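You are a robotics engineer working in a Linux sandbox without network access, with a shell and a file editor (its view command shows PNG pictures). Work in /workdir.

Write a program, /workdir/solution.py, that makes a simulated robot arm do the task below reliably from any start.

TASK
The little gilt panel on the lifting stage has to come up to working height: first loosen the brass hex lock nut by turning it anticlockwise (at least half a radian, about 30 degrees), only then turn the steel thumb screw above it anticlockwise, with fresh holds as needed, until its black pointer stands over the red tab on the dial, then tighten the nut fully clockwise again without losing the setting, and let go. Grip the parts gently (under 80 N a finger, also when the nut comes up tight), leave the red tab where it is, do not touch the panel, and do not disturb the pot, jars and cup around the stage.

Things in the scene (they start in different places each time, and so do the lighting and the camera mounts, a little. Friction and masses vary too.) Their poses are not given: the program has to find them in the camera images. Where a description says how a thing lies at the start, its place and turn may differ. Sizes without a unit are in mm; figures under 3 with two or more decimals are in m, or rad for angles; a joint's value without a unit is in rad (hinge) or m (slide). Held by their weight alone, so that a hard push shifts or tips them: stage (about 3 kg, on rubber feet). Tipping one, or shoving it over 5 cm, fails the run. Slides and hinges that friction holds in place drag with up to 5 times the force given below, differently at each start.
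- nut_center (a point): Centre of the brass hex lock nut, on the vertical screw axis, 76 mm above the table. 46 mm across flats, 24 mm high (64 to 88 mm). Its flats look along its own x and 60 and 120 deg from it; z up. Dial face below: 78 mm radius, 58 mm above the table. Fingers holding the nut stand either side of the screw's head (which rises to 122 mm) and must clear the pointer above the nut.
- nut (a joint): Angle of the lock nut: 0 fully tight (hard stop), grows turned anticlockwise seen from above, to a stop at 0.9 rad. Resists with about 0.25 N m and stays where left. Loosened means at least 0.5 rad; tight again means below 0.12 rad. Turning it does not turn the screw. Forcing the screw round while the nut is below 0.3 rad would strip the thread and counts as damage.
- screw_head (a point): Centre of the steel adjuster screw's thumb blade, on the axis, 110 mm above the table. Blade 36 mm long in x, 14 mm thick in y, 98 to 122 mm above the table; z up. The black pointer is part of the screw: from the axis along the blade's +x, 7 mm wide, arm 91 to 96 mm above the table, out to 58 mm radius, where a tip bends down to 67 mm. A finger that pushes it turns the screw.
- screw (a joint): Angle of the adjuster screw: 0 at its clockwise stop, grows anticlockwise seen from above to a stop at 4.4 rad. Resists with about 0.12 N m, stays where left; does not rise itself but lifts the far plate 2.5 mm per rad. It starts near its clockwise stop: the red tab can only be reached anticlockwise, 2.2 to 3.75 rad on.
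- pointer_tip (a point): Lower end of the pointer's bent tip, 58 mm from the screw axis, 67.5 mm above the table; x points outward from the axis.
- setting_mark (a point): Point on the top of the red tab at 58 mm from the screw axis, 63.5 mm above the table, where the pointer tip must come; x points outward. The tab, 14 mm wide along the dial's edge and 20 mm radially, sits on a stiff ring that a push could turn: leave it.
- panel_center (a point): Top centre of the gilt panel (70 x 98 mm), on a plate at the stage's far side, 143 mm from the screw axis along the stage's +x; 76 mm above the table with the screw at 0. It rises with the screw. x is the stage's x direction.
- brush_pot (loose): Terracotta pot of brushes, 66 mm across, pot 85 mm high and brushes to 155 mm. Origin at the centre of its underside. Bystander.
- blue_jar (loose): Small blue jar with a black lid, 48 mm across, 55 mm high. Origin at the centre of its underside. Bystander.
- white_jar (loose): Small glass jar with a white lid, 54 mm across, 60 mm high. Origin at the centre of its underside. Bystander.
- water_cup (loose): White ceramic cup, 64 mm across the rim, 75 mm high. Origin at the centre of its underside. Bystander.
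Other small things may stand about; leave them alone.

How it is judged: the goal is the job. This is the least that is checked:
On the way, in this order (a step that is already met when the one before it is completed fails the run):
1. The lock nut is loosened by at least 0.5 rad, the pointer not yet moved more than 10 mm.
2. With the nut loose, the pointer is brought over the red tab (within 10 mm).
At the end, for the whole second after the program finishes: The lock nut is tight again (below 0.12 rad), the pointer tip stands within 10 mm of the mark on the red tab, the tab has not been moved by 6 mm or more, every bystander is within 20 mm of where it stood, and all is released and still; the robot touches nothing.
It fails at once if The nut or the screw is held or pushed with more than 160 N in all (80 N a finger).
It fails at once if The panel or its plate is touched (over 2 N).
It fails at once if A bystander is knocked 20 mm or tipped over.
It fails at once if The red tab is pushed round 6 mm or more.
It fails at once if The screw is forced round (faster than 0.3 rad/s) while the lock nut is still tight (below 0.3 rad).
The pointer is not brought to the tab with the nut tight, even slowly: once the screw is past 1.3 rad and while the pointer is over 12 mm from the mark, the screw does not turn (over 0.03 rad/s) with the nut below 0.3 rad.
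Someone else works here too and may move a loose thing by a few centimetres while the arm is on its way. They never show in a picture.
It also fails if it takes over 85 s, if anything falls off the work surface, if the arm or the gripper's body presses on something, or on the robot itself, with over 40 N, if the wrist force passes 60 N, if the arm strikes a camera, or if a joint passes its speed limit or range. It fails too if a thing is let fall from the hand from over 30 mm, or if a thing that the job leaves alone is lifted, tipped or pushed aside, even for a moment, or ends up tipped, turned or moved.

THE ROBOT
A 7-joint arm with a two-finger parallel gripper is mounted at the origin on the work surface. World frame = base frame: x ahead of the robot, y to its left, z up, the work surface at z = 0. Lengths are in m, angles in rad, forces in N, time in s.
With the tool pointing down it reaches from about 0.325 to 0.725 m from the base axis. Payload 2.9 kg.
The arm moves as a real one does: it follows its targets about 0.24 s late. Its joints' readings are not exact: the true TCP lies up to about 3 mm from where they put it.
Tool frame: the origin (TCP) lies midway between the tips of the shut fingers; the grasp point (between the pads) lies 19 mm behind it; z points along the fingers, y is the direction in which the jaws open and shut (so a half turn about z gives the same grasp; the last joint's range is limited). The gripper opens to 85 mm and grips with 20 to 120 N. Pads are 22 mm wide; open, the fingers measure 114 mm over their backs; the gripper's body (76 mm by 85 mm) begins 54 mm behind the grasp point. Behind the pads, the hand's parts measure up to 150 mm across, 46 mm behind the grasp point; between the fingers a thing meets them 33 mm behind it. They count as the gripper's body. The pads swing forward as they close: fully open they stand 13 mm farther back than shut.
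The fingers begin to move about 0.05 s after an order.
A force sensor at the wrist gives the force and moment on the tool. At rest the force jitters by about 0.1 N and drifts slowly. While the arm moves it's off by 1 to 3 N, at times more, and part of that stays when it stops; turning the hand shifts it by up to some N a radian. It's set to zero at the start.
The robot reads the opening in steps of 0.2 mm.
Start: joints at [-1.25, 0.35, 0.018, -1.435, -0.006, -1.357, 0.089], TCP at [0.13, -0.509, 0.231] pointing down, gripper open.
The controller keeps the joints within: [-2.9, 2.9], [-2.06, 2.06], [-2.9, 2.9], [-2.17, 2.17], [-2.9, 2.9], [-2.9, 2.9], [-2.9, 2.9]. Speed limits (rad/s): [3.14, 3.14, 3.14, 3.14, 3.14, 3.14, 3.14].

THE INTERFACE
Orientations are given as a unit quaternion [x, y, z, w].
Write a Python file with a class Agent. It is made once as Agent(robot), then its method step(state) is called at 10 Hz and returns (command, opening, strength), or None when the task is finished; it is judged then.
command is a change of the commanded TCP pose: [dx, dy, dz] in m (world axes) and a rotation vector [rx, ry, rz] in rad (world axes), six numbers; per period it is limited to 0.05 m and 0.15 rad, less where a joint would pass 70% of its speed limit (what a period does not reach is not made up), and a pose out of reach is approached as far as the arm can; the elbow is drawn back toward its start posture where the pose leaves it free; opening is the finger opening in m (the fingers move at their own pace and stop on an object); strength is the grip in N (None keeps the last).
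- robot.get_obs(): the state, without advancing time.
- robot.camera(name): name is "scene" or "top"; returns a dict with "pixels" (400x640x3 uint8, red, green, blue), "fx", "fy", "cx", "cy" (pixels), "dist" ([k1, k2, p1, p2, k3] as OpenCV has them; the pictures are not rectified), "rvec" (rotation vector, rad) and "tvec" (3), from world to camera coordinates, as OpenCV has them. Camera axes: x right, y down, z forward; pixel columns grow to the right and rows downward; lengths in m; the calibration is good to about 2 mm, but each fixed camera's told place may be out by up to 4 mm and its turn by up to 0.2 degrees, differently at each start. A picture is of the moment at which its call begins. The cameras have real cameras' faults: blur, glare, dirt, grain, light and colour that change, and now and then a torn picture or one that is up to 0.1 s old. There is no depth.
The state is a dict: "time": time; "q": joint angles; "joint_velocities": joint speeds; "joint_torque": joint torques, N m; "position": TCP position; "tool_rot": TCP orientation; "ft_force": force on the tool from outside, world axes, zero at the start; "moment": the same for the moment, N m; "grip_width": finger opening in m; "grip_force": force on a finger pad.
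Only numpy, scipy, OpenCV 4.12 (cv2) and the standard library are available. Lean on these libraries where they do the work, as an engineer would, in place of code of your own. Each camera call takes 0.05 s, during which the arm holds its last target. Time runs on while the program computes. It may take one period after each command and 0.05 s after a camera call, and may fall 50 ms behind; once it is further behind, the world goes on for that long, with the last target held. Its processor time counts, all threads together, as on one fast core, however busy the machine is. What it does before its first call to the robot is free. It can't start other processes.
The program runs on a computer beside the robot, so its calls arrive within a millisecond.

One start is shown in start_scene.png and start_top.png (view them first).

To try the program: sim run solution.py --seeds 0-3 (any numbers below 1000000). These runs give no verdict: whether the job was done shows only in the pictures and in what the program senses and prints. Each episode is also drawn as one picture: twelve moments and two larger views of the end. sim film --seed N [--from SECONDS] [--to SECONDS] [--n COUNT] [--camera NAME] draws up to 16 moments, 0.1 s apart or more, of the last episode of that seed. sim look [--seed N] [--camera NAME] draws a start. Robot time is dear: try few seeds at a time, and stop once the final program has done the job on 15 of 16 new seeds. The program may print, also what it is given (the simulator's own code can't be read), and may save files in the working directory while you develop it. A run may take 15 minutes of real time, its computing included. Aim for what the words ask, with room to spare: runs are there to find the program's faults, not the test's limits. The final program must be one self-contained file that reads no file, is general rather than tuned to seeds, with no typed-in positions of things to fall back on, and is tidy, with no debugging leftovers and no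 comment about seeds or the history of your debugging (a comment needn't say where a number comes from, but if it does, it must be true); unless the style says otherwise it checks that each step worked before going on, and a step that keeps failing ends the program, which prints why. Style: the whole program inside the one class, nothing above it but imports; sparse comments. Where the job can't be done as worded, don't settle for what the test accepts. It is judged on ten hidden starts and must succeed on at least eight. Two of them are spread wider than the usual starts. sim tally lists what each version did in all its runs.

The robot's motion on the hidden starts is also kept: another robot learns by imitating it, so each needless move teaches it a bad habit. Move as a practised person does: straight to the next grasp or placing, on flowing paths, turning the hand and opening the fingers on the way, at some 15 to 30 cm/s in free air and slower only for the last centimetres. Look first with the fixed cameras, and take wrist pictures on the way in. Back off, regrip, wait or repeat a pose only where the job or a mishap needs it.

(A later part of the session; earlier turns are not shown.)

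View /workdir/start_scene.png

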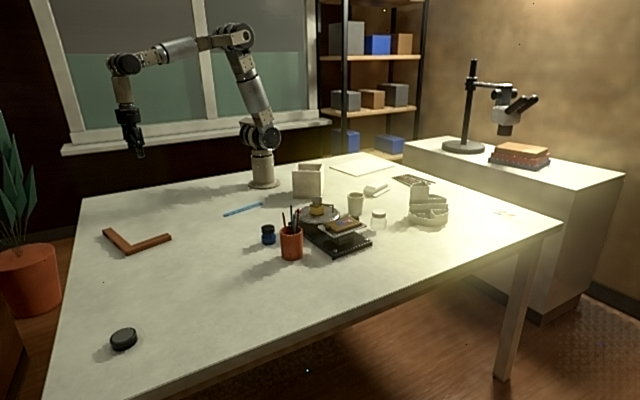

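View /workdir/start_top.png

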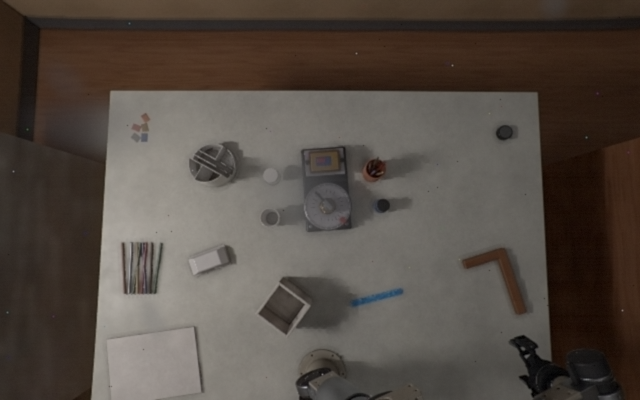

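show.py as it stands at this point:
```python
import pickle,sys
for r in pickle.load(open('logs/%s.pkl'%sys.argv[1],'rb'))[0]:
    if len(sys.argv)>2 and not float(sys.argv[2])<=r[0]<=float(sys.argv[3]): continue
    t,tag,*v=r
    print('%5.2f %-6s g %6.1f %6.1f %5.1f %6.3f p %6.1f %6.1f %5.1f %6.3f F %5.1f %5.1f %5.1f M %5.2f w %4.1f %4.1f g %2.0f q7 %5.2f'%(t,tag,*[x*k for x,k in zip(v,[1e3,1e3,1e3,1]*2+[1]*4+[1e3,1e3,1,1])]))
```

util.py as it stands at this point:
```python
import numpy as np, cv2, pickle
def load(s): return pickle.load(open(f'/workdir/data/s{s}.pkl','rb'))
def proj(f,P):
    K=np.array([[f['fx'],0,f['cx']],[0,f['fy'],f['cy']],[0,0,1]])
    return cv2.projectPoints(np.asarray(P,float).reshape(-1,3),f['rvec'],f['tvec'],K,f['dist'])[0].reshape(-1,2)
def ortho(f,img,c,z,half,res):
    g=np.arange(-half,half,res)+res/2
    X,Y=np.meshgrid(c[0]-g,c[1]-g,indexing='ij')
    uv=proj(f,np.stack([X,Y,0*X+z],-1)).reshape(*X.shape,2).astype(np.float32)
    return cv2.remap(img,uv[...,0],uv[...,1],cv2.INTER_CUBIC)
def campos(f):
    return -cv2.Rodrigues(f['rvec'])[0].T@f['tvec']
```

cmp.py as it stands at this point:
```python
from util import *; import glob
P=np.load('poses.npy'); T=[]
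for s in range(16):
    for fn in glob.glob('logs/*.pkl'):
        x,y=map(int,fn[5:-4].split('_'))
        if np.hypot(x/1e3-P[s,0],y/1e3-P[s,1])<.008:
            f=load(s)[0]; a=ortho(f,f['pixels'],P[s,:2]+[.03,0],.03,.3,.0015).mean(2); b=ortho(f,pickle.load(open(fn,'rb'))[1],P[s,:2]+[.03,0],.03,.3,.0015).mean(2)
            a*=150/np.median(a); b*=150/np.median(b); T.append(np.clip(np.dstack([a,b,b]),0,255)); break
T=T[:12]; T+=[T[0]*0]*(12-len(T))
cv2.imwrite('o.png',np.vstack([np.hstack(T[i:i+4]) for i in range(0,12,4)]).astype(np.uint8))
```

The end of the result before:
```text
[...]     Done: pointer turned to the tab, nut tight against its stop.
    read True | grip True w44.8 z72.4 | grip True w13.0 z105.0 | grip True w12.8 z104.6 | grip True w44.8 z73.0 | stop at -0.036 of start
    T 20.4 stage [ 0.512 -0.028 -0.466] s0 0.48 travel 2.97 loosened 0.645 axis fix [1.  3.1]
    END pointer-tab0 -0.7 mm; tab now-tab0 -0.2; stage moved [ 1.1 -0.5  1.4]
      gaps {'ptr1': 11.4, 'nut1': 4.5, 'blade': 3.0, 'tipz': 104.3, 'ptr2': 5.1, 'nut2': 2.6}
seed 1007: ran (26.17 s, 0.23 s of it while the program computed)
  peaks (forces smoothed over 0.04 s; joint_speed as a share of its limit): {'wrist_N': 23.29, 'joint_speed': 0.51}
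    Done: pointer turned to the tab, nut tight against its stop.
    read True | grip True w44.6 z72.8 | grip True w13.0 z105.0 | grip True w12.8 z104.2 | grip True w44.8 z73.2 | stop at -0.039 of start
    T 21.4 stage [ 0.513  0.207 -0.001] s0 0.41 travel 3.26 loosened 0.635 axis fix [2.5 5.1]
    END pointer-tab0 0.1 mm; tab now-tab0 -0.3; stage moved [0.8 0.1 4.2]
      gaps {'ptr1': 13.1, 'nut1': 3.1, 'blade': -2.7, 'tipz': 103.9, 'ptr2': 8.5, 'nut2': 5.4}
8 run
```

```bash
cd /workdir; grep log r1.txt; python3 show.py $(grep log r1.txt | sed -n 3p | awk '{print $2}') 10.5 15.6; echo; python3 show.py $(grep log r1.txt | sed -n 8p | awk '{print $2}') 10.5 12.8
```

```text
    log 486_128
    log 435_-237
    log 568_43
    log 463_-85
    log 463_-227
    log 466_269
    log 512_-28
    log 513_206
10.53 screw  g  565.2   49.8 104.4  2.132 p  565.9   50.3 106.6  1.711 F  -4.3   2.1   4.8 M -0.16 w  0.0 12.8 g 47 q7 -1.41
10.63 screw  g  565.1   49.8 104.5  2.253 p  565.8   50.3 106.6  1.832 F  -4.0   2.1   4.4 M -0.16 w  0.0 12.8 g 47 q7 -1.52
10.73 screw  g  565.1   49.7 104.5  2.375 p  565.7   50.3 106.6  1.953 F  -4.1   2.5   4.7 M -0.17 w  0.0 12.8 g 47 q7 -1.64
10.83 screw  g  565.0   49.7 104.6  2.496 p  565.6   50.3 106.6  2.074 F  -4.2   1.7   4.9 M -0.17 w  0.0 12.8 g 47 q7 -1.76
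10.93 screw  g  565.0   49.7 104.6  2.617 p  565.5   50.2 106.6  2.195 F  -3.9   2.3   4.4 M -0.17 w  0.0 12.8 g 47 q7 -1.87
11.03 screw  g  565.0   49.7 104.7  2.738 p  565.4   50.2 106.7  2.316 F  -3.5   2.2   4.5 M -0.17 w  0.0 12.8 g 47 q7 -1.99
11.13 screw  g  564.9   49.6 104.7  2.842 p  565.4   50.1 106.7  2.437 F  -4.9   2.4   3.7 M -0.17 w  0.0 12.8 g 47 q7 -2.11
11.23 screw  g  564.8   49.6 104.7  2.903 p  565.3   50.0 106.7  2.558 F  -3.9   1.3   3.4 M -0.17 w  0.0 12.8 g 47 q7 -2.22
11.33 screw  g  564.8   49.7 104.7  2.920 p  565.3   50.0 106.7  2.672 F  -3.8   1.3   3.5 M -0.16 w  0.0 12.8 g 47 q7 -2.33
11.43 screw  g  564.8   49.7 104.8  2.920 p  565.2   49.9 106.7  2.767 F  -3.3   2.0   4.0 M -0.16 w  0.0 12.8 g 47 q7 -2.43
11.53 screw  g  564.8   49.7 104.8  2.920 p  565.2   49.9 106.7  2.834 F  -3.8   1.9   3.8 M -0.15 w  0.0 12.8 g 47 q7 -2.50
11.63 screw  g  564.9   49.7 104.9  2.920 p  565.2   49.8 106.6  2.875 F  -2.3   2.0   4.9 M -0.15 w  0.0 12.8 g 47 q7 -2.54
11.73 shift  g  564.9   49.7 104.9  2.898 p  565.2   49.8 106.6  2.898 F  -2.2   2.2   9.4 M -0.14 w 66.0 12.8 g 48 q7 -2.56
11.83 shift  g  564.9   49.7 104.9  2.865 p  564.0   49.0 105.7  2.908 F  -2.0   1.6  -1.2 M -0.01 w 66.0 18.6 g  0 q7 -2.58
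11.93 shift  g  564.9   49.7 104.9  2.765 p  562.9   45.0 105.6  2.900 F  -1.1  -0.4  -0.7 M -0.01 w 66.0 33.5 g  0 q7 -2.58
12.03 shift  g  565.0   49.7 104.9  2.632 p  563.1   42.8 106.3  2.879 F  -0.9  -1.6   0.2 M -0.01 w 66.0 48.5 g  0 q7 -2.57
12.13 shift  g  565.0   49.7 104.9  2.500 p  563.3   46.2 107.2  2.839 F  -1.9  -0.3   0.4 M -0.01 w 66.0 63.2 g  0 q7 -2.53
12.23 shift  g  565.1   49.7 104.9  2.367 p  563.4   48.5 108.4  2.763 F  -1.8  -1.0   0.6 M -0.01 w 66.0 66.0 g  0 q7 -2.47
12.33 shift  g  565.1   49.7 104.9  2.234 p  563.6   49.7 109.9  2.660 F  -2.1  -1.4  -0.7 M -0.00 w 66.0 66.0 g  0 q7 -2.37
12.43 shift  g  565.2   49.7 104.9  2.101 p  563.7   50.5 110.5  2.540 F  -0.9   0.4  -0.2 M -0.00 w 66.0 66.0 g  0 q7 -2.27
12.53 shift  g  565.2   49.7 104.9  1.969 p  563.8   50.8 110.6  2.413 F  -1.1   0.1  -0.5 M -0.01 w 66.0 66.0 g  0 q7 -2.15
12.63 shift  g  565.3   49.7 104.9  1.836 p  563.8   51.3 110.6  2.284 F  -1.8  -0.5  -0.0 M -0.00 w 66.0 66.0 g  0 q7 -2.04
12.73 shift  g  565.3   49.7 104.9  1.703 p  564.3   53.4 110.5  2.155 F  -0.9  -0.4  -0.7 M -0.00 w 66.0 66.0 g  0 q7 -1.92
12.83 shift  g  565.4   49.7 104.9  1.570 p  564.4   54.1 110.5  2.024 F  -1.0   0.9  -0.6 M -0.00 w 66.0 66.0 g  0 q7 -1.80
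12.93 shift  g  565.4   49.6 104.9  1.438 p  564.4   54.3 110.4  1.892 F  -0.6   0.3  -0.8 M  0.00 w 66.0 66.0 g  0 q7 -1.68
13.03 shift  g  565.5   49.6 104.9  1.305 p  564.4   54.2 110.4  1.759 F  -1.2   0.8   0.1 M  0.00 w 66.0 66.0 g  0 q7 -1.56
13.13 shift  g  565.5   49.6 104.9  1.172 p  564.6   54.3 110.4  1.627 F  -1.1   1.1  -0.3 M  0.00 w 66.0 66.0 g  0 q7 -1.44
13.23 shift  g  565.6   49.6 104.9  1.039 p  564.7   54.4 110.4  1.494 F  -1.1   0.5  -0.3 M -0.00 w 66.0 66.0 g  0 q7 -1.32
13.33 shift  g  565.6   49.6 104.9  0.907 p  565.0   54.4 110.3  1.361 F  -1.2   1.1  -0.2 M  0.01 w 66.0 66.0 g  0 q7 -1.20
13.43 shift  g  565.7   49.6 104.9  0.774 p  565.2   54.5 110.3  1.229 F  -1.2   0.8  -0.4 M  0.01 w 66.0 66.0 g  0 q7 -1.08
13.53 shift  g  565.8   49.6 104.9  0.641 p  565.6   54.6 110.3  1.096 F  -1.1   0.7   0.3 M  0.00 w 66.0 66.0 g  0 q7 -0.96
13.63 shift  g  565.8   49.6 104.9  0.508 p  565.9   54.6 110.2  0.963 F  -1.3   1.1   0.3 M  0.00 w 66.0 66.0 g  0 q7 -0.83
13.73 shift  g  565.9   49.6 104.9  0.376 p  566.3   54.7 110.2  0.831 F  -0.4   1.1   0.0 M  0.01 w 66.0 66.0 g  0 q7 -0.71
13.83 shift  g  565.9   49.6 104.9  0.243 p  566.2   54.7 110.2  0.698 F  -0.5   0.8  -0.3 M  0.00 w 66.0 66.0 g  0 q7 -0.59
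13.93 shift  g  566.0   49.6 104.9  0.110 p  566.3   54.7 110.1  0.565 F  -1.1   0.2  -0.3 M  0.01 w 66.0 66.0 g  0 q7 -0.46
14.03 shift  g  566.0   49.6 103.1  0.011 p  566.3   54.7 110.1  0.432 F   0.1   1.4   0.3 M  0.01 w 66.0 66.0 g  0 q7 -0.34
14.13 shift  g  566.0   49.6  97.9 -0.023 p  566.4   54.8 110.0  0.301 F  -0.4   1.0  -0.1 M  0.01 w 66.0 66.0 g  0 q7 -0.22
14.23 shift  g  566.0   49.6  90.9 -0.023 p  566.5   54.8 109.5  0.181 F   0.3   0.6   1.3 M  0.00 w 66.0 66.0 g  0 q7 -0.11
14.33 shift  g  566.0   49.6  83.9 -0.023 p  565.6   55.0 107.4  0.092 F   0.3   0.7   0.5 M -0.00 w 66.0 66.0 g  0 q7 -0.02
14.43 shift  g  566.0   49.6  77.0 -0.023 p  566.5   55.5 104.6  0.039 F   0.1   0.9  -0.2 M  0.01 w 66.0 66.0 g  0 q7  0.03
14.53 shift  g  566.0   49.6  71.7 -0.023 p  568.5   55.3 100.4  0.010 F   0.7  -0.1   0.6 M  0.00 w 66.0 66.0 g  0 q7  0.06
14.63 shift  g  566.0   49.6  70.0 -0.023 p  567.2   55.3  92.3 -0.006 F  -0.1   0.5  -1.1 M  0.00 w 66.0 66.0 g  0 q7  0.07
14.73 shift  g  566.0   49.6  70.0 -0.023 p  566.2   54.0  84.6 -0.014 F   0.1   0.2  -0.3 M  0.01 w 66.0 66.0 g  0 q7  0.08
14.83 shift  g  566.0   49.6  70.0 -0.023 p  565.7   52.4  79.1 -0.019 F   0.1   0.6  -0.8 M  0.01 w 66.0 66.0 g  0 q7  0.09
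14.93 grip   g  566.0   49.6  70.0 -0.023 p  565.5   51.3  75.9 -0.021 F  -0.5   0.9  -0.3 M  0.01 w 59.6 66.0 g  0 q7  0.09
15.03 grip   g  566.0   49.6  70.0 -0.023 p  565.4   50.6  74.2 -0.022 F  -0.2   0.7   0.1 M  0.00 w 55.6 60.6 g  0 q7  0.10
15.13 grip   g  566.0   49.6  70.0 -0.023 p  565.2   50.3  72.7 -0.022 F  -0.4   0.7   0.2 M  0.01 w 51.6 55.8 g  0 q7  0.10
15.23 grip   g  566.0   49.6  70.0 -0.023 p  564.9   50.0  71.5 -0.023 F  -0.6   1.0   0.3 M  0.01 w 47.6 51.9 g  0 q7  0.11
15.33 grip   g  566.0   49.6  70.0 -0.023 p  564.6   49.9  70.4 -0.022 F  -0.2   0.9  -0.1 M  0.01 w 43.6 47.8 g  0 q7  0.11
15.43 tight  g  565.8   49.5  66.6 -0.048 p  564.4   49.4  70.2 -0.022 F  -0.1   1.1  -0.5 M  0.01 w  0.0 44.8 g 49 q7  0.11
15.53 tight  g  565.6   49.5  66.2 -0.098 p  564.4   49.4  70.2 -0.022 F   0.2   0.6  -2.4 M  0.01 w  0.0 44.8 g 48 q7  0.11

10.53 screw  g  515.3  210.0 103.7  1.815 p  515.7  210.1 105.0  1.395 F   0.4  -0.4   5.1 M -0.23 w  0.0 12.8 g 47 q7 -0.85
10.62 screw  g  515.5  210.0 103.7  1.937 p  515.9  210.1 105.0  1.517 F   0.1   0.0   4.9 M -0.21 w  0.0 12.8 g 47 q7 -0.97
10.72 screw  g  515.8  210.0 103.9  2.059 p  516.2  210.1 105.0  1.639 F  -1.9   0.1   6.0 M -0.22 w  0.0 12.8 g 47 q7 -1.08
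10.82 screw  g  516.0  210.0 103.9  2.181 p  516.4  210.2 105.0  1.760 F  -1.6   0.3   5.2 M -0.21 w  0.0 12.8 g 47 q7 -1.20
10.93 screw  g  516.2  210.0 104.0  2.303 p  516.6  210.2 105.0  1.882 F  -1.0   0.2   5.1 M -0.21 w  0.0 12.8 g 47 q7 -1.32
11.03 screw  g  516.5  210.1 104.1  2.424 p  516.8  210.3 105.0  2.004 F  -0.7   0.8   3.9 M -0.20 w  0.0 12.8 g 47 q7 -1.43
11.12 screw  g  516.7  210.2 104.1  2.546 p  517.0  210.4 105.0  2.127 F  -1.0   0.6   3.7 M -0.21 w  0.0 12.8 g 47 q7 -1.55
11.22 screw  g  516.9  210.4 104.1  2.668 p  517.2  210.6 105.0  2.248 F  -0.5   0.8   3.8 M -0.19 w  0.0 12.8 g 47 q7 -1.66
11.32 screw  g  517.1  210.5 104.2  2.790 p  517.3  210.7 105.0  2.370 F  -1.2   0.9   4.2 M -0.20 w  0.0 12.8 g 47 q7 -1.78
11.43 screw  g  517.3  210.7 104.2  2.912 p  517.5  210.9 105.0  2.492 F  -0.8   1.0   3.9 M -0.20 w  0.0 12.8 g 47 q7 -1.90
11.53 screw  g  517.4  210.9 104.3  3.016 p  517.6  211.1 105.0  2.614 F  -1.4   1.7   4.7 M -0.19 w  0.0 12.8 g 47 q7 -2.01
11.62 screw  g  517.5  211.0 104.3  3.077 p  517.7  211.3 105.1  2.736 F  -2.1   1.4   4.1 M -0.18 w  0.0 12.8 g 47 q7 -2.13
11.72 screw  g  517.4  211.1 104.4  3.095 p  517.8  211.5 105.1  2.850 F  -2.5   1.5   3.7 M -0.19 w  0.0 12.8 g 47 q7 -2.24
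11.82 screw  g  517.5  211.2 104.4  3.095 p  517.8  211.7 105.1  2.946 F  -1.5   1.9   2.4 M -0.18 w  0.0 12.8 g 47 q7 -2.33
11.93 screw  g  517.5  211.3 104.4  3.095 p  517.8  211.8 105.1  3.012 F  -1.2   2.4   2.2 M -0.16 w  0.0 12.8 g 47 q7 -2.40
12.03 shift  g  517.5  211.3 104.4  3.053 p  517.8  211.8 105.1  3.053 F  -1.3   2.9   2.7 M -0.16 w 60.0 12.8 g 47 q7 -2.44
12.12 shift  g  517.5  211.3 104.2  3.020 p  517.9  211.1 104.6  3.079 F  -0.2   1.6  -0.2 M -0.02 w 60.0 18.8 g  0 q7 -2.47
12.22 shift  g  517.5  211.3 103.6  2.922 p  517.9  207.0 104.1  3.069 F   0.3   0.9  -0.1 M -0.01 w 60.0 33.7 g  0 q7 -2.47
12.32 shift  g  517.4  211.4 102.8  2.791 p  518.2  203.9 104.3  3.041 F   0.2  -0.2  -0.5 M -0.01 w 60.0 48.5 g  0 q7 -2.45
12.43 shift  g  517.3  211.4 102.2  2.660 p  517.2  206.3 105.3  2.997 F  -0.1   1.0  -0.1 M -0.01 w 60.0 59.9 g  0 q7 -2.41
12.53 shift  g  517.3  211.4 102.0  2.529 p  516.1  208.2 106.4  2.921 F   1.2   0.7   0.1 M -0.01 w 60.0 60.1 g  0 q7 -2.34
12.62 shift  g  517.2  211.4 102.0  2.398 p  515.5  209.3 107.8  2.818 F   0.5   1.0  -0.3 M -0.02 w 60.0 60.1 g  0 q7 -2.25
12.72 shift  g  517.2  211.5 102.0  2.267 p  515.4  210.2 108.2  2.700 F  -0.5   0.0   0.7 M -0.02 w 60.0 60.1 g  0 q7 -2.14
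```

```bash
cd /workdir; sim run dev.py --seeds 1008-1015 | grep -v drawn | tee r2.txt | grep -v '^      go\|printed\|log '
cat > cmp.py <<'E'
from util import *; import glob
T=[];G=[];M=[]
for fn in sorted(glob.glob('logs/*.pkl')):
    rows,px,f,st=pickle.load(open(fn,'rb')); G.append(max(r[16] for r in rows)); M.append(max(abs(r[17]) for r in rows))
    a=ortho(f,f['pixels'],st[:2]+[.03,0],.03,.3,.0015).mean(2); b=ortho(f,px.astype(np.float32),st[:2]+[.03,0],.03,.3,.0015).astype(np.float32)
    red=b[...,0]/(b[...,1]+5)>1.35; b=b.mean(2)
    a*=150/np.median(a); b*=150/np.median(b); T.append(np.clip(np.dstack([a,b,b]),0,255))
print(len(T),'max grip',max(G),'max q7',max(M))
cv2.imwrite('o.png',np.vstack([np.hstack(T[i:i+4]) for i in range(0,16,4)]).astype(np.uint8))
E
python3 cmp.py
```

View /workdir/o.png

```text
seed 1008: ran (21.51 s, 0.26 s of it while the program computed)
  peaks (forces smoothed over 0.04 s; joint_speed as a share of its limit): {'wrist_N': 19.2, 'joint_speed': 0.38}
    Done: pointer turned to the tab, nut tight against its stop.
    read True | grip True w44.8 z71.8 | grip True w13.0 z105.0 | grip True w44.8 z72.0 | stop at -0.027 of start
    T 16.8 stage [0.431 0.228 0.797] s0 0.40 travel 2.88 loosened 0.637 axis fix [-6.7  3.6]
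    END pointer-tab0 -0.6 mm; tab now-tab0 0.1; stage moved [1.1 1.1 7.3]
      gaps {'ptr1': 7.5, 'nut1': 1.5, 'blade': 4.8, 'tipz': 104.6, 'ptr2': 8.1, 'nut2': 5.0}
seed 1009: ran (20.32 s, 0.27 s of it while the program computed)
  peaks (forces smoothed over 0.04 s; joint_speed as a share of its limit): {'wrist_N': 23.46, 'joint_speed': 0.47}
    Done: pointer turned to the tab, nut tight against its stop.
    read True | grip True w44.8 z72.3 | grip True w13.0 z105.3 | grip True w44.8 z72.1 | stop at -0.031 of start
    T 15.6 stage [ 0.515 -0.051 -0.591] s0 0.80 travel 2.59 loosened 0.637 axis fix [1.7 5.5]
    END pointer-tab0 -0.6 mm; tab now-tab0 0.0; stage moved [ 0.8 -0.5  0.3]
      gaps {'ptr1': 15.0, 'nut1': 2.4, 'tipz': 105.0, 'blade': 4.1, 'ptr2': 4.4, 'nut2': 4.6}
seed 1010: ran (25.4 s, 0.25 s of it while the program computed)
  peaks (forces smoothed over 0.04 s; joint_speed as a share of its limit): {'wrist_N': 24.16, 'joint_speed': 0.4}
    Done: pointer turned to the tab, nut tight against its stop.
    read True | grip True w44.6 z72.3 | grip True w13.0 z106.8 | grip True w12.8 z103.9 | grip True w44.8 z73.4 | stop at -0.019 of start
    T 20.6 stage [0.553 0.066 0.574] s0 0.16 travel 3.12 loosened 0.640 axis fix [2.7 2.8]
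    END pointer-tab0 1.1 mm; tab now-tab0 0.3; stage moved [ 0.9  1.  -1.2]
      gaps {'ptr1': 12.1, 'nut1': 3.5, 'blade': 3.9, 'tipz': 103.6, 'ptr2': 9.4, 'nut2': 4.6}
seed 1011: ran (20.71 s, 0.26 s of it while the program computed)
  peaks (forces smoothed over 0.04 s; joint_speed as a share of its limit): {'wrist_N': 22.65, 'joint_speed': 0.37}
    Done: pointer turned to the tab, nut tight against its stop.
    read True | grip True w44.8 z72.4 | grip True w13.0 z105.1 | grip True w44.8 z72.0 | stop at -0.013 of start
    T 16.0 stage [ 0.509  0.075 -0.686] s0 0.56 travel 2.73 loosened 0.647 axis fix [-2.9  2.7]
    END pointer-tab0 -1.2 mm; tab now-tab0 1.4; stage moved [ 1.8  0.6 -7.5]
      gaps {'ptr1': 9.0, 'nut1': 4.2, 'blade': 3.4, 'tipz': 104.7, 'ptr2': 8.0, 'nut2': 3.9}
seed 1012: ran (26.17 s, 0.23 s of it while the program computed)
  peaks (forces smoothed over 0.04 s; joint_speed as a share of its limit): {'wrist_N': 23.85, 'joint_speed': 0.48}
    Done: pointer turned to the tab, nut tight against its stop.
    read True | grip True w44.8 z72.5 | grip True w13.0 z106.6 | grip True w12.8 z103.7 | grip True w44.8 z72.9 | stop at -0.032 of start
    T 21.5 stage [0.498 0.201 0.52 ] s0 0.32 travel 3.39 loosened 0.647 axis fix [-7.2  3. ]
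    END pointer-tab0 -1.3 mm; tab now-tab0 -0.8; stage moved [1.2 0.6 7.1]
      gaps {'ptr1': 4.3, 'nut1': 5.6, 'tipz': 103.4, 'blade': 4.2, 'ptr2': 9.0, 'nut2': 2.6}
seed 1013: ran (24.69 s, 0.24 s of it while the program computed)
  peaks (forces smoothed over 0.04 s; joint_speed as a share of its limit): {'wrist_N': 27.9, 'joint_speed': 0.46}
    Done: pointer turned to the tab, nut tight against its stop.
    read True | grip True w44.8 z72.9 | grip True w13.0 z106.4 | grip True w12.8 z103.6 | grip True w44.8 z73.1 | stop at -0.031 of start
    T 20.0 stage [ 0.472 -0.251 -0.52 ] s0 0.26 travel 3.50 loosened 0.644 axis fix [1.4 0.1]
    END pointer-tab0 -0.4 mm; tab now-tab0 -0.2; stage moved [  1.2  -0.8 -10.2]
      gaps {'ptr1': 9.9, 'nut1': 5.3, 'tipz': 103.3, 'blade': 4.4, 'ptr2': 8.5, 'nut2': 4.1}
seed 1014: ran (21.57 s, 0.22 s of it while the program computed)
  peaks (forces smoothed over 0.04 s; joint_speed as a share of its limit): {'wrist_N': 21.87, 'joint_speed': 0.39}
    Done: pointer turned to the tab, nut tight against its stop.
    read True | grip True w44.8 z72.9 | grip True w13.0 z105.0 | grip True w44.8 z73.2 | stop at -0.026 of start
    T 16.9 stage [0.505 0.062 0.603] s0 0.35 travel 3.50 loosened 0.641 axis fix [0.6 0.4]
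    END pointer-tab0 -2.4 mm; tab now-tab0 -0.8; stage moved [1.1 0.6 1.6]
      gaps {'ptr1': 8.9, 'nut1': 3.1, 'blade': 1.7, 'tipz': 104.6, 'ptr2': 11.4, 'nut2': 2.3}
seed 1015: ran (25.61 s, 0.26 s of it while the program computed)
  peaks (forces smoothed over 0.04 s; joint_speed as a share of its limit): {'wrist_N': 27.42, 'joint_speed': 0.46}
    Done: pointer turned to the tab, nut tight against its stop.
    read True | grip True w44.8 z72.5 | grip True w13.0 z105.5 | grip True w12.8 z104.6 | grip True w44.8 z73.3 | stop at -0.033 of start
    T 20.9 stage [ 0.486  0.146 -0.6  ] s0 0.73 travel 3.13 loosened 0.642 axis fix [ 3. -0.]
    END pointer-tab0 -1.0 mm; tab now-tab0 0.1; stage moved [0.7 0.1 2.6]
      gaps {'ptr1': 14.1, 'nut1': -0.9, 'blade': 3.2, 'tipz': 104.3, 'ptr2': 11.2, 'nut2': 3.7}
8 run
16 max grip 51.54967722133733 max q7 2.7163314323210197
```

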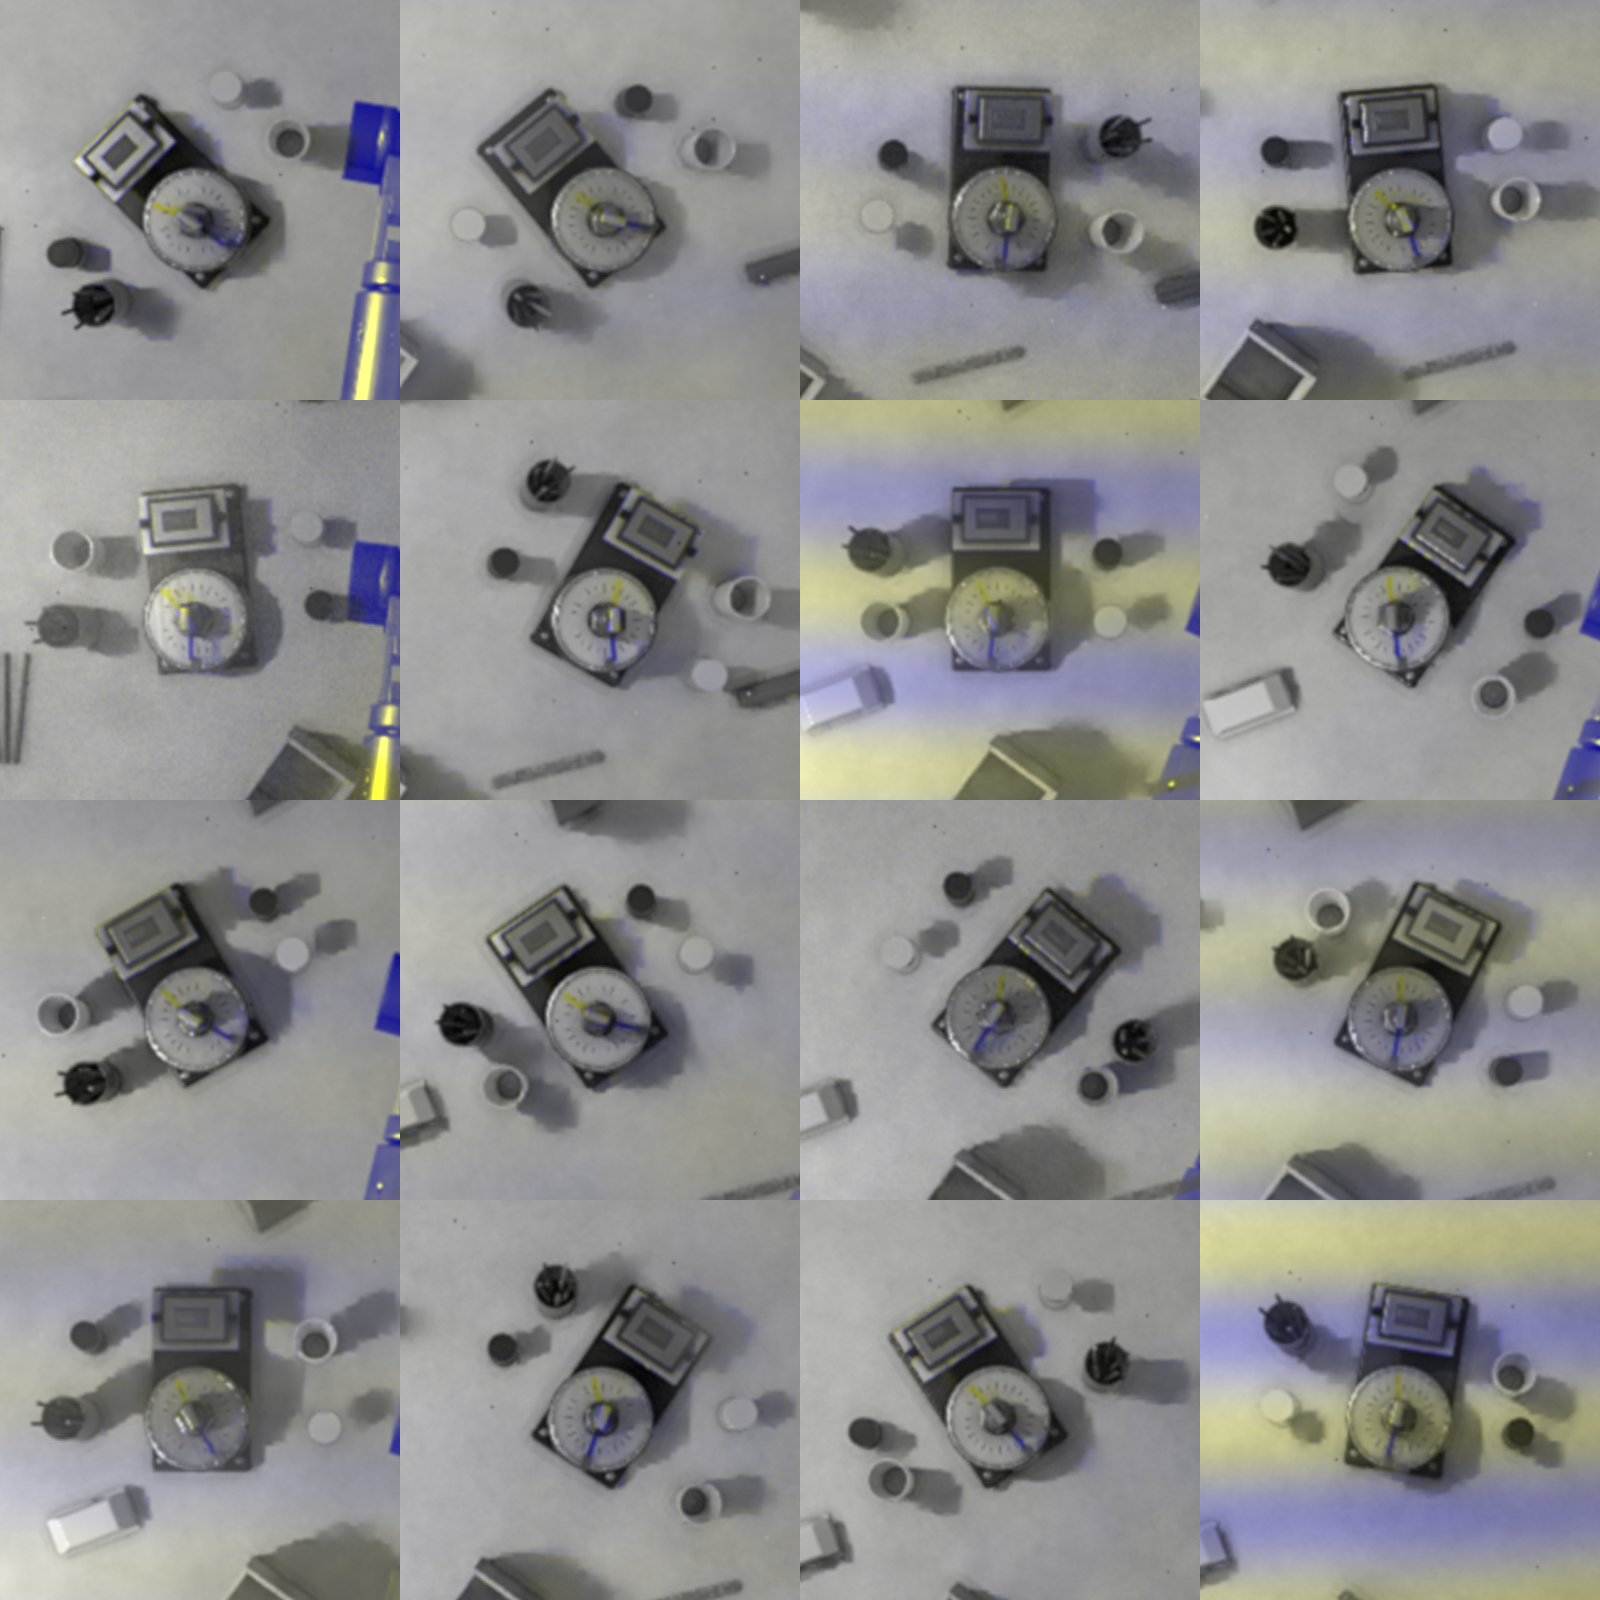

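```bash
cd /workdir; python3 show.py $(grep log r2.txt | sed -n 8p | awk '{print $2}') 4.4 8.2; sim run solution.py --seeds 1016; sim tally | tail -15; sed -n 1,60p solution.py; awk 'length>112' solution.py
```

```text
 4.44 go     g  486.0  146.4  73.4 -0.076 p  488.5  143.8 111.0 -0.084 F  -0.2   0.0  -0.1 M -0.00 w 72.0 72.0 g  0 q7  0.58
 4.54 go     g  486.0  146.4  70.7 -0.076 p  488.0  144.1  98.9 -0.083 F  -0.6   0.5   0.9 M -0.01 w 72.0 72.0 g  0 q7  0.59
 4.64 go     g  486.0  146.4  70.0 -0.076 p  487.1  144.8  88.8 -0.082 F  -0.9   0.3  -0.0 M -0.00 w 72.0 72.0 g  0 q7  0.59
 4.74 go     g  486.0  146.4  70.0 -0.076 p  486.6  145.4  81.8 -0.079 F   0.3   0.8  -0.6 M -0.00 w 72.0 72.0 g  0 q7  0.58
 4.84 go     g  486.0  146.4  70.0 -0.076 p  486.6  145.4  77.6 -0.075 F  -0.2   0.6  -0.3 M  0.00 w 72.0 72.0 g  0 q7  0.58
 4.94 grip   g  486.0  146.4  70.0 -0.076 p  486.1  146.0  75.2 -0.075 F  -0.1   0.5   0.2 M -0.00 w 63.2 72.0 g  0 q7  0.58
 5.04 grip   g  486.0  146.4  70.0 -0.076 p  485.2  146.3  73.7 -0.075 F  -0.0   0.4  -0.2 M -0.00 w 57.9 66.2 g  0 q7  0.57
 5.14 grip   g  486.0  146.4  70.0 -0.076 p  484.1  146.2  72.5 -0.075 F  -0.6   0.7  -0.1 M -0.00 w 53.9 58.4 g  0 q7  0.57
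 5.24 grip   g  486.0  146.4  70.0 -0.076 p  483.0  146.0  71.6 -0.075 F  -0.4   0.9  -0.3 M -0.00 w 49.9 54.1 g  0 q7  0.56
 5.34 grip   g  486.0  146.4  70.0 -0.076 p  483.0  146.0  71.7 -0.075 F  -0.5   0.3   0.1 M -0.00 w 45.9 50.2 g  0 q7  0.56
 5.44 grip   g  486.0  146.4  70.0 -0.076 p  484.1  146.8  72.2 -0.067 F  -0.1   0.9  -0.2 M  0.02 w 41.9 46.1 g  0 q7  0.55
 5.54 loosen g  485.7  146.5  68.1 -0.067 p  484.1  146.8  72.5 -0.068 F  -0.6   0.0   2.0 M  0.16 w  0.0 44.8 g 49 q7  0.54
 5.64 loosen g  485.5  146.5  67.9 -0.036 p  484.1  146.8  72.5 -0.068 F  -0.9  -0.4   0.9 M  0.28 w  0.0 44.8 g 48 q7  0.54
 5.74 loosen g  485.3  146.5  67.9  0.018 p  484.2  146.8  72.5 -0.068 F  -3.0  -0.5   6.0 M  0.20 w  0.0 44.8 g 49 q7  0.54
 5.84 loosen g  485.0  146.5  67.9  0.080 p  484.2  146.8  72.4 -0.067 F  -4.2  -0.7   9.8 M -0.02 w  0.0 44.8 g 49 q7  0.53
 5.94 loosen g  484.7  146.5  67.9  0.143 p  484.2  146.7  72.4 -0.057 F  -5.2   1.5  12.0 M -1.02 w  0.0 44.8 g 50 q7  0.52
 6.04 loosen g  484.5  146.4  67.9  0.206 p  484.2  146.5  72.4 -0.015 F  -6.1   0.8  12.6 M -1.01 w  0.0 44.8 g 50 q7  0.48
 6.14 loosen g  484.2  146.3  67.9  0.268 p  484.2  146.3  72.4  0.036 F  -6.3   0.3  13.3 M -1.01 w  0.0 44.8 g 50 q7  0.43
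 6.24 loosen g  483.8  146.2  68.1  0.331 p  484.3  146.1  72.3  0.092 F  -9.0  -1.5  15.7 M -1.03 w  0.0 44.8 g 50 q7  0.37
 6.34 loosen g  483.4  145.9  68.3  0.393 p  484.3  145.8  72.3  0.150 F -11.6  -3.3  18.9 M -1.03 w  0.0 44.8 g 50 q7  0.31
 6.44 loosen g  483.0  145.6  68.7  0.456 p  484.4  145.5  72.2  0.210 F -11.5  -3.6  24.0 M -1.02 w  0.0 44.8 g 51 q7  0.25
 6.54 loosen g  482.9  145.3  68.9  0.518 p  484.4  145.2  72.2  0.273 F  -9.4  -2.7  20.8 M -1.02 w  0.0 44.8 g 51 q7  0.19
 6.64 loosen g  482.9  145.0  69.1  0.572 p  484.5  144.9  72.3  0.335 F  -6.8  -2.8  18.5 M -1.02 w  0.0 44.8 g 50 q7  0.13
 6.74 loosen g  483.0  144.7  69.3  0.603 p  484.6  144.7  72.3  0.397 F  -5.3  -3.0  16.7 M -1.01 w  0.0 44.8 g 50 q7  0.07
 6.84 loosen g  483.2  144.6  69.4  0.612 p  484.7  144.4  72.3  0.456 F  -4.1  -3.1  15.1 M -1.01 w  0.0 44.8 g 50 q7  0.01
 6.94 loosen g  483.4  144.5  69.4  0.612 p  484.8  144.2  72.4  0.505 F  -4.0  -2.4  13.9 M -1.02 w  0.0 44.8 g 50 q7 -0.04
 7.04 loosen g  483.5  144.4  69.5  0.612 p  484.9  144.1  72.4  0.540 F  -3.5  -3.2  12.7 M -1.01 w  0.0 44.8 g 50 q7 -0.07
 7.14 loosen g  483.7  144.3  69.5  0.612 p  484.9  143.9  72.4  0.562 F  -3.0  -0.9  11.8 M -0.99 w  0.0 44.8 g 50 q7 -0.10
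 7.24 shift  g  483.7  144.3  71.3  0.574 p  484.9  143.9  72.4  0.574 F  -1.6   0.4  11.2 M -0.99 w 66.0 44.8 g 50 q7 -0.11
 7.34 shift  g  483.7  144.3  72.8  0.574 p  483.9  143.9  71.4  0.598 F  -1.1   0.7  -1.7 M -0.00 w 66.0 50.6 g  0 q7 -0.14
 7.44 shift  g  483.9  144.4  77.4  0.552 p  483.5  146.2  71.5  0.595 F  -0.6   0.2  -0.7 M  0.01 w 66.0 64.9 g  0 q7 -0.13
 7.54 shift  g  484.6  144.7  83.6  0.486 p  482.6  149.2  72.3  0.591 F  -0.3   0.9  -0.5 M  0.01 w 66.0 66.0 g  0 q7 -0.13
 7.64 shift  g  485.5  145.1  89.7  0.398 p  481.4  150.4  74.0  0.580 F  -0.9   0.6  -0.4 M  0.01 w 66.0 66.0 g  0 q7 -0.12
 7.74 shift  g  486.4  145.5  95.9  0.310 p  481.8  148.9  77.6  0.546 F  -0.4   0.4   0.0 M  0.00 w 66.0 66.0 g  0 q7 -0.09
 7.84 shift  g  487.3  145.9 100.5  0.222 p  483.3  146.7  82.8  0.487 F   0.2  -0.2  -0.4 M  0.01 w 66.0 66.0 g  0 q7 -0.05
 7.94 shift  g  488.0  146.2 102.0  0.156 p  484.7  145.1  88.4  0.412 F  -0.9   1.1  -0.5 M  0.00 w 66.0 66.0 g  0 q7  0.02
 8.04 shift  g  488.2  146.3 102.0  0.134 p  485.8  144.5  93.7  0.330 F   0.3  -0.0   0.5 M  0.00 w 66.0 66.0 g  0 q7  0.09
 8.14 shift  g  488.2  146.3 102.0  0.134 p  486.6  145.4  97.9  0.253 F  -0.1   1.1  -0.3 M -0.00 w 66.0 66.0 g  0 q7  0.16
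seed 1016: ran (21.31 s, 0.11 s of it while the program computed)
  peaks (forces smoothed over 0.04 s; joint_speed as a share of its limit): {'wrist_N': 29.13, 'joint_speed': 0.47}
  printed:
    Done: pointer turned to the tab, nut tight against its stop.
seed 1016 drawn, picture: /workdir/pics/film_53_1016.png
1 run
version 1, cap.py: 4 runs, on seeds 0-3; peak wrist force 0 N, highest fall 0 mm, largest shift of a thing to be left alone 0 mm
version 2, cap.py: 12 runs, on seeds 4-15; peak wrist force 0 N, highest fall 0 mm, largest shift of a thing to be left alone 0 mm
version 3, exp.py: 1 runs, on seeds 1; peak wrist force 22 N, highest fall 0 mm, largest shift of a thing to be left alone 0 mm
version 4, dev.py: 2 runs, on seeds 0-1; peak wrist force 22 N, highest fall 0 mm, largest shift of a thing to be left alone 2 mm
version 5, dev.py: 5 runs, on seeds 3,5,8,11-12; peak wrist force 20 N, highest fall 0 mm, largest shift of a thing to be left alone 32 mm
version 6, dev.py: 2 runs, on seeds 5,11; peak wrist force 40 N, highest fall 0 mm, largest shift of a thing to be left alone 0 mm
version 7, dev.py: 6 runs, on seeds 2-7; peak wrist force 26 N, highest fall 0 mm, largest shift of a thing to be left alone 0 mm
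version 8, inj1.py: 2 runs, on seeds 3,8; peak wrist force 27 N, highest fall 0 mm, largest shift of a thing to be left alone 0 mm
version 9, inj2.py: 1 runs, on seeds 13; peak wrist force 25 N, highest fall 0 mm, largest shift of a thing to be left alone 0 mm
version 10, reach.py: 1 runs, on seeds 1; peak wrist force 1 N, highest fall 0 mm, largest shift of a thing to be left alone 0 mm
version 11, dev.py: 16 runs, on seeds 1000-1015; peak wrist force 28 N, highest fall 0 mm, largest shift of a thing to be left alone 0 mm
version 12, solution.py as it stands: 1 runs, on seeds 1016; peak wrist force 29 N, highest fall 0 mm, largest shift of a thing to be left alone 0 mm
import cv2
import numpy as np
from scipy import ndimage, optimize
from scipy.signal.windows import tukey
from scipy.spatial.transform import Rotation


class Agent:
    """Loosens the lock nut, turns the pointer to the red tab and tightens the nut again.

    A hand pose is [x, y, z, yaw] with the fingers down; a stage pose is [x, y, yaw].
    Motions are generators that yield once per control period.
    """

    PERIOD = 0.1
    DIAL_Z, DIAL_R, POINTER_Z, TAB_Z = 0.058, 0.078, 0.0935, 0.0635
    NUT_Z, BLADE_Z, CLEAR_Z, TRAVEL_Z = 0.070, 0.102, 0.15, 0.22
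    NUT_WIDTH, BLADE_WIDTH = 0.046, 0.014
    FIRST_OPENING, NUT_OPENING, BLADE_OPENING = 0.072, 0.066, 0.060
    GRIP, FIRM_GRIP = 45.0, 60.0
    LOOSEN_PRESS, TIGHTEN_PRESS, ARM_STIFFNESS = 9.0, 15.0, 5000.0
    LOOSEN = 0.66
    WRIST_RANGE = (-2.72, 2.85)
    MAX_TORQUE, MAX_FORCE = 2.2, 45.0
    TRIES = 3

    def __init__(self, robot):
        self.robot = robot
        self.state = self.goal = self.sent = None
        self.opening, self.strength, self.press = 0.085, self.GRIP, 0.0
        self.stage = self.axis = self.doubt = self.wrist_limits = None
        self.pointer = self.tab = self.flats = self.loosened = None
        self.rest_force = self.rest_torque = self.held_width = self.held_at = None
        self.job = self.run()

    def step(self, state):
        self.state = state
        if self.goal is None:
            self.goal = np.r_[state["position"], 0.0]
            self.goal[3] = self.hand_yaw()
            self.sent = self.goal[:3].copy(), Rotation.from_quat(state["tool_rot"])
        try:
            next(self.job)
        except StopIteration:
            return None
        except RuntimeError as error:
            print("Stopped:", error)
            return None
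        turn = Rotation.from_euler("xz", [np.pi, self.goal[3]])
        command = np.r_[self.goal[:3] - self.sent[0], (turn * self.sent[1].inv()).as_rotvec()]
        self.sent = self.goal[:3].copy(), turn
        return command, self.opening, self.strength

    # The job

    def run(self):
        try:
            yield from self.loosen_nut()
            yield from self.set_pointer()
            yield from self.tighten_nut()
            _, score, _, (j, i) = cv2.minMaxLoc(cv2.matchTemplate(plan, template.astype(np.float32), cv2.TM_CCORR))
```

View /workdir/pics/film_53_1016.png

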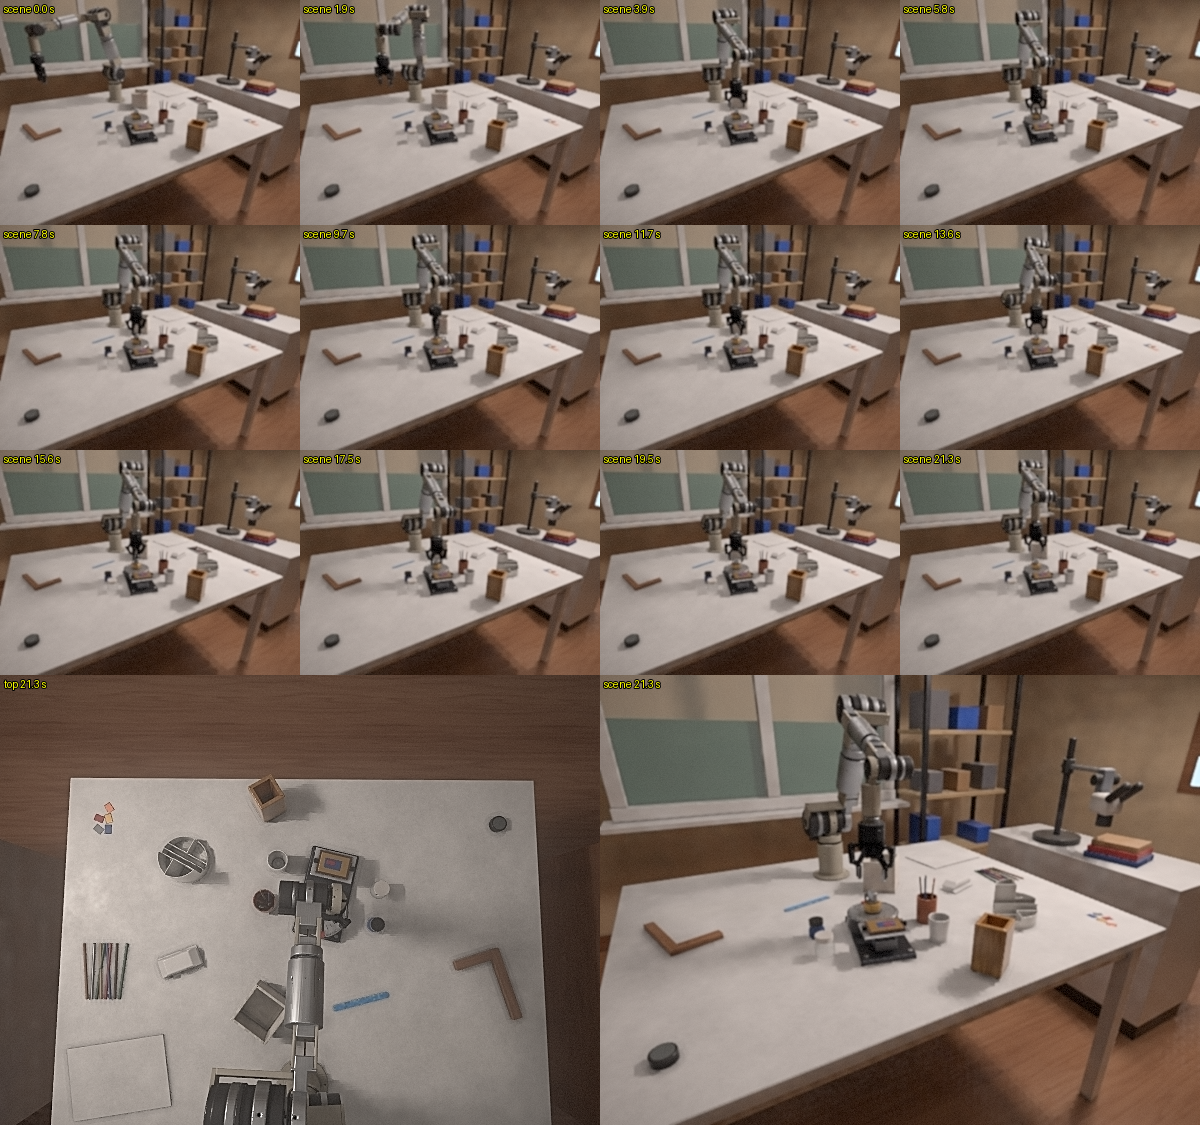

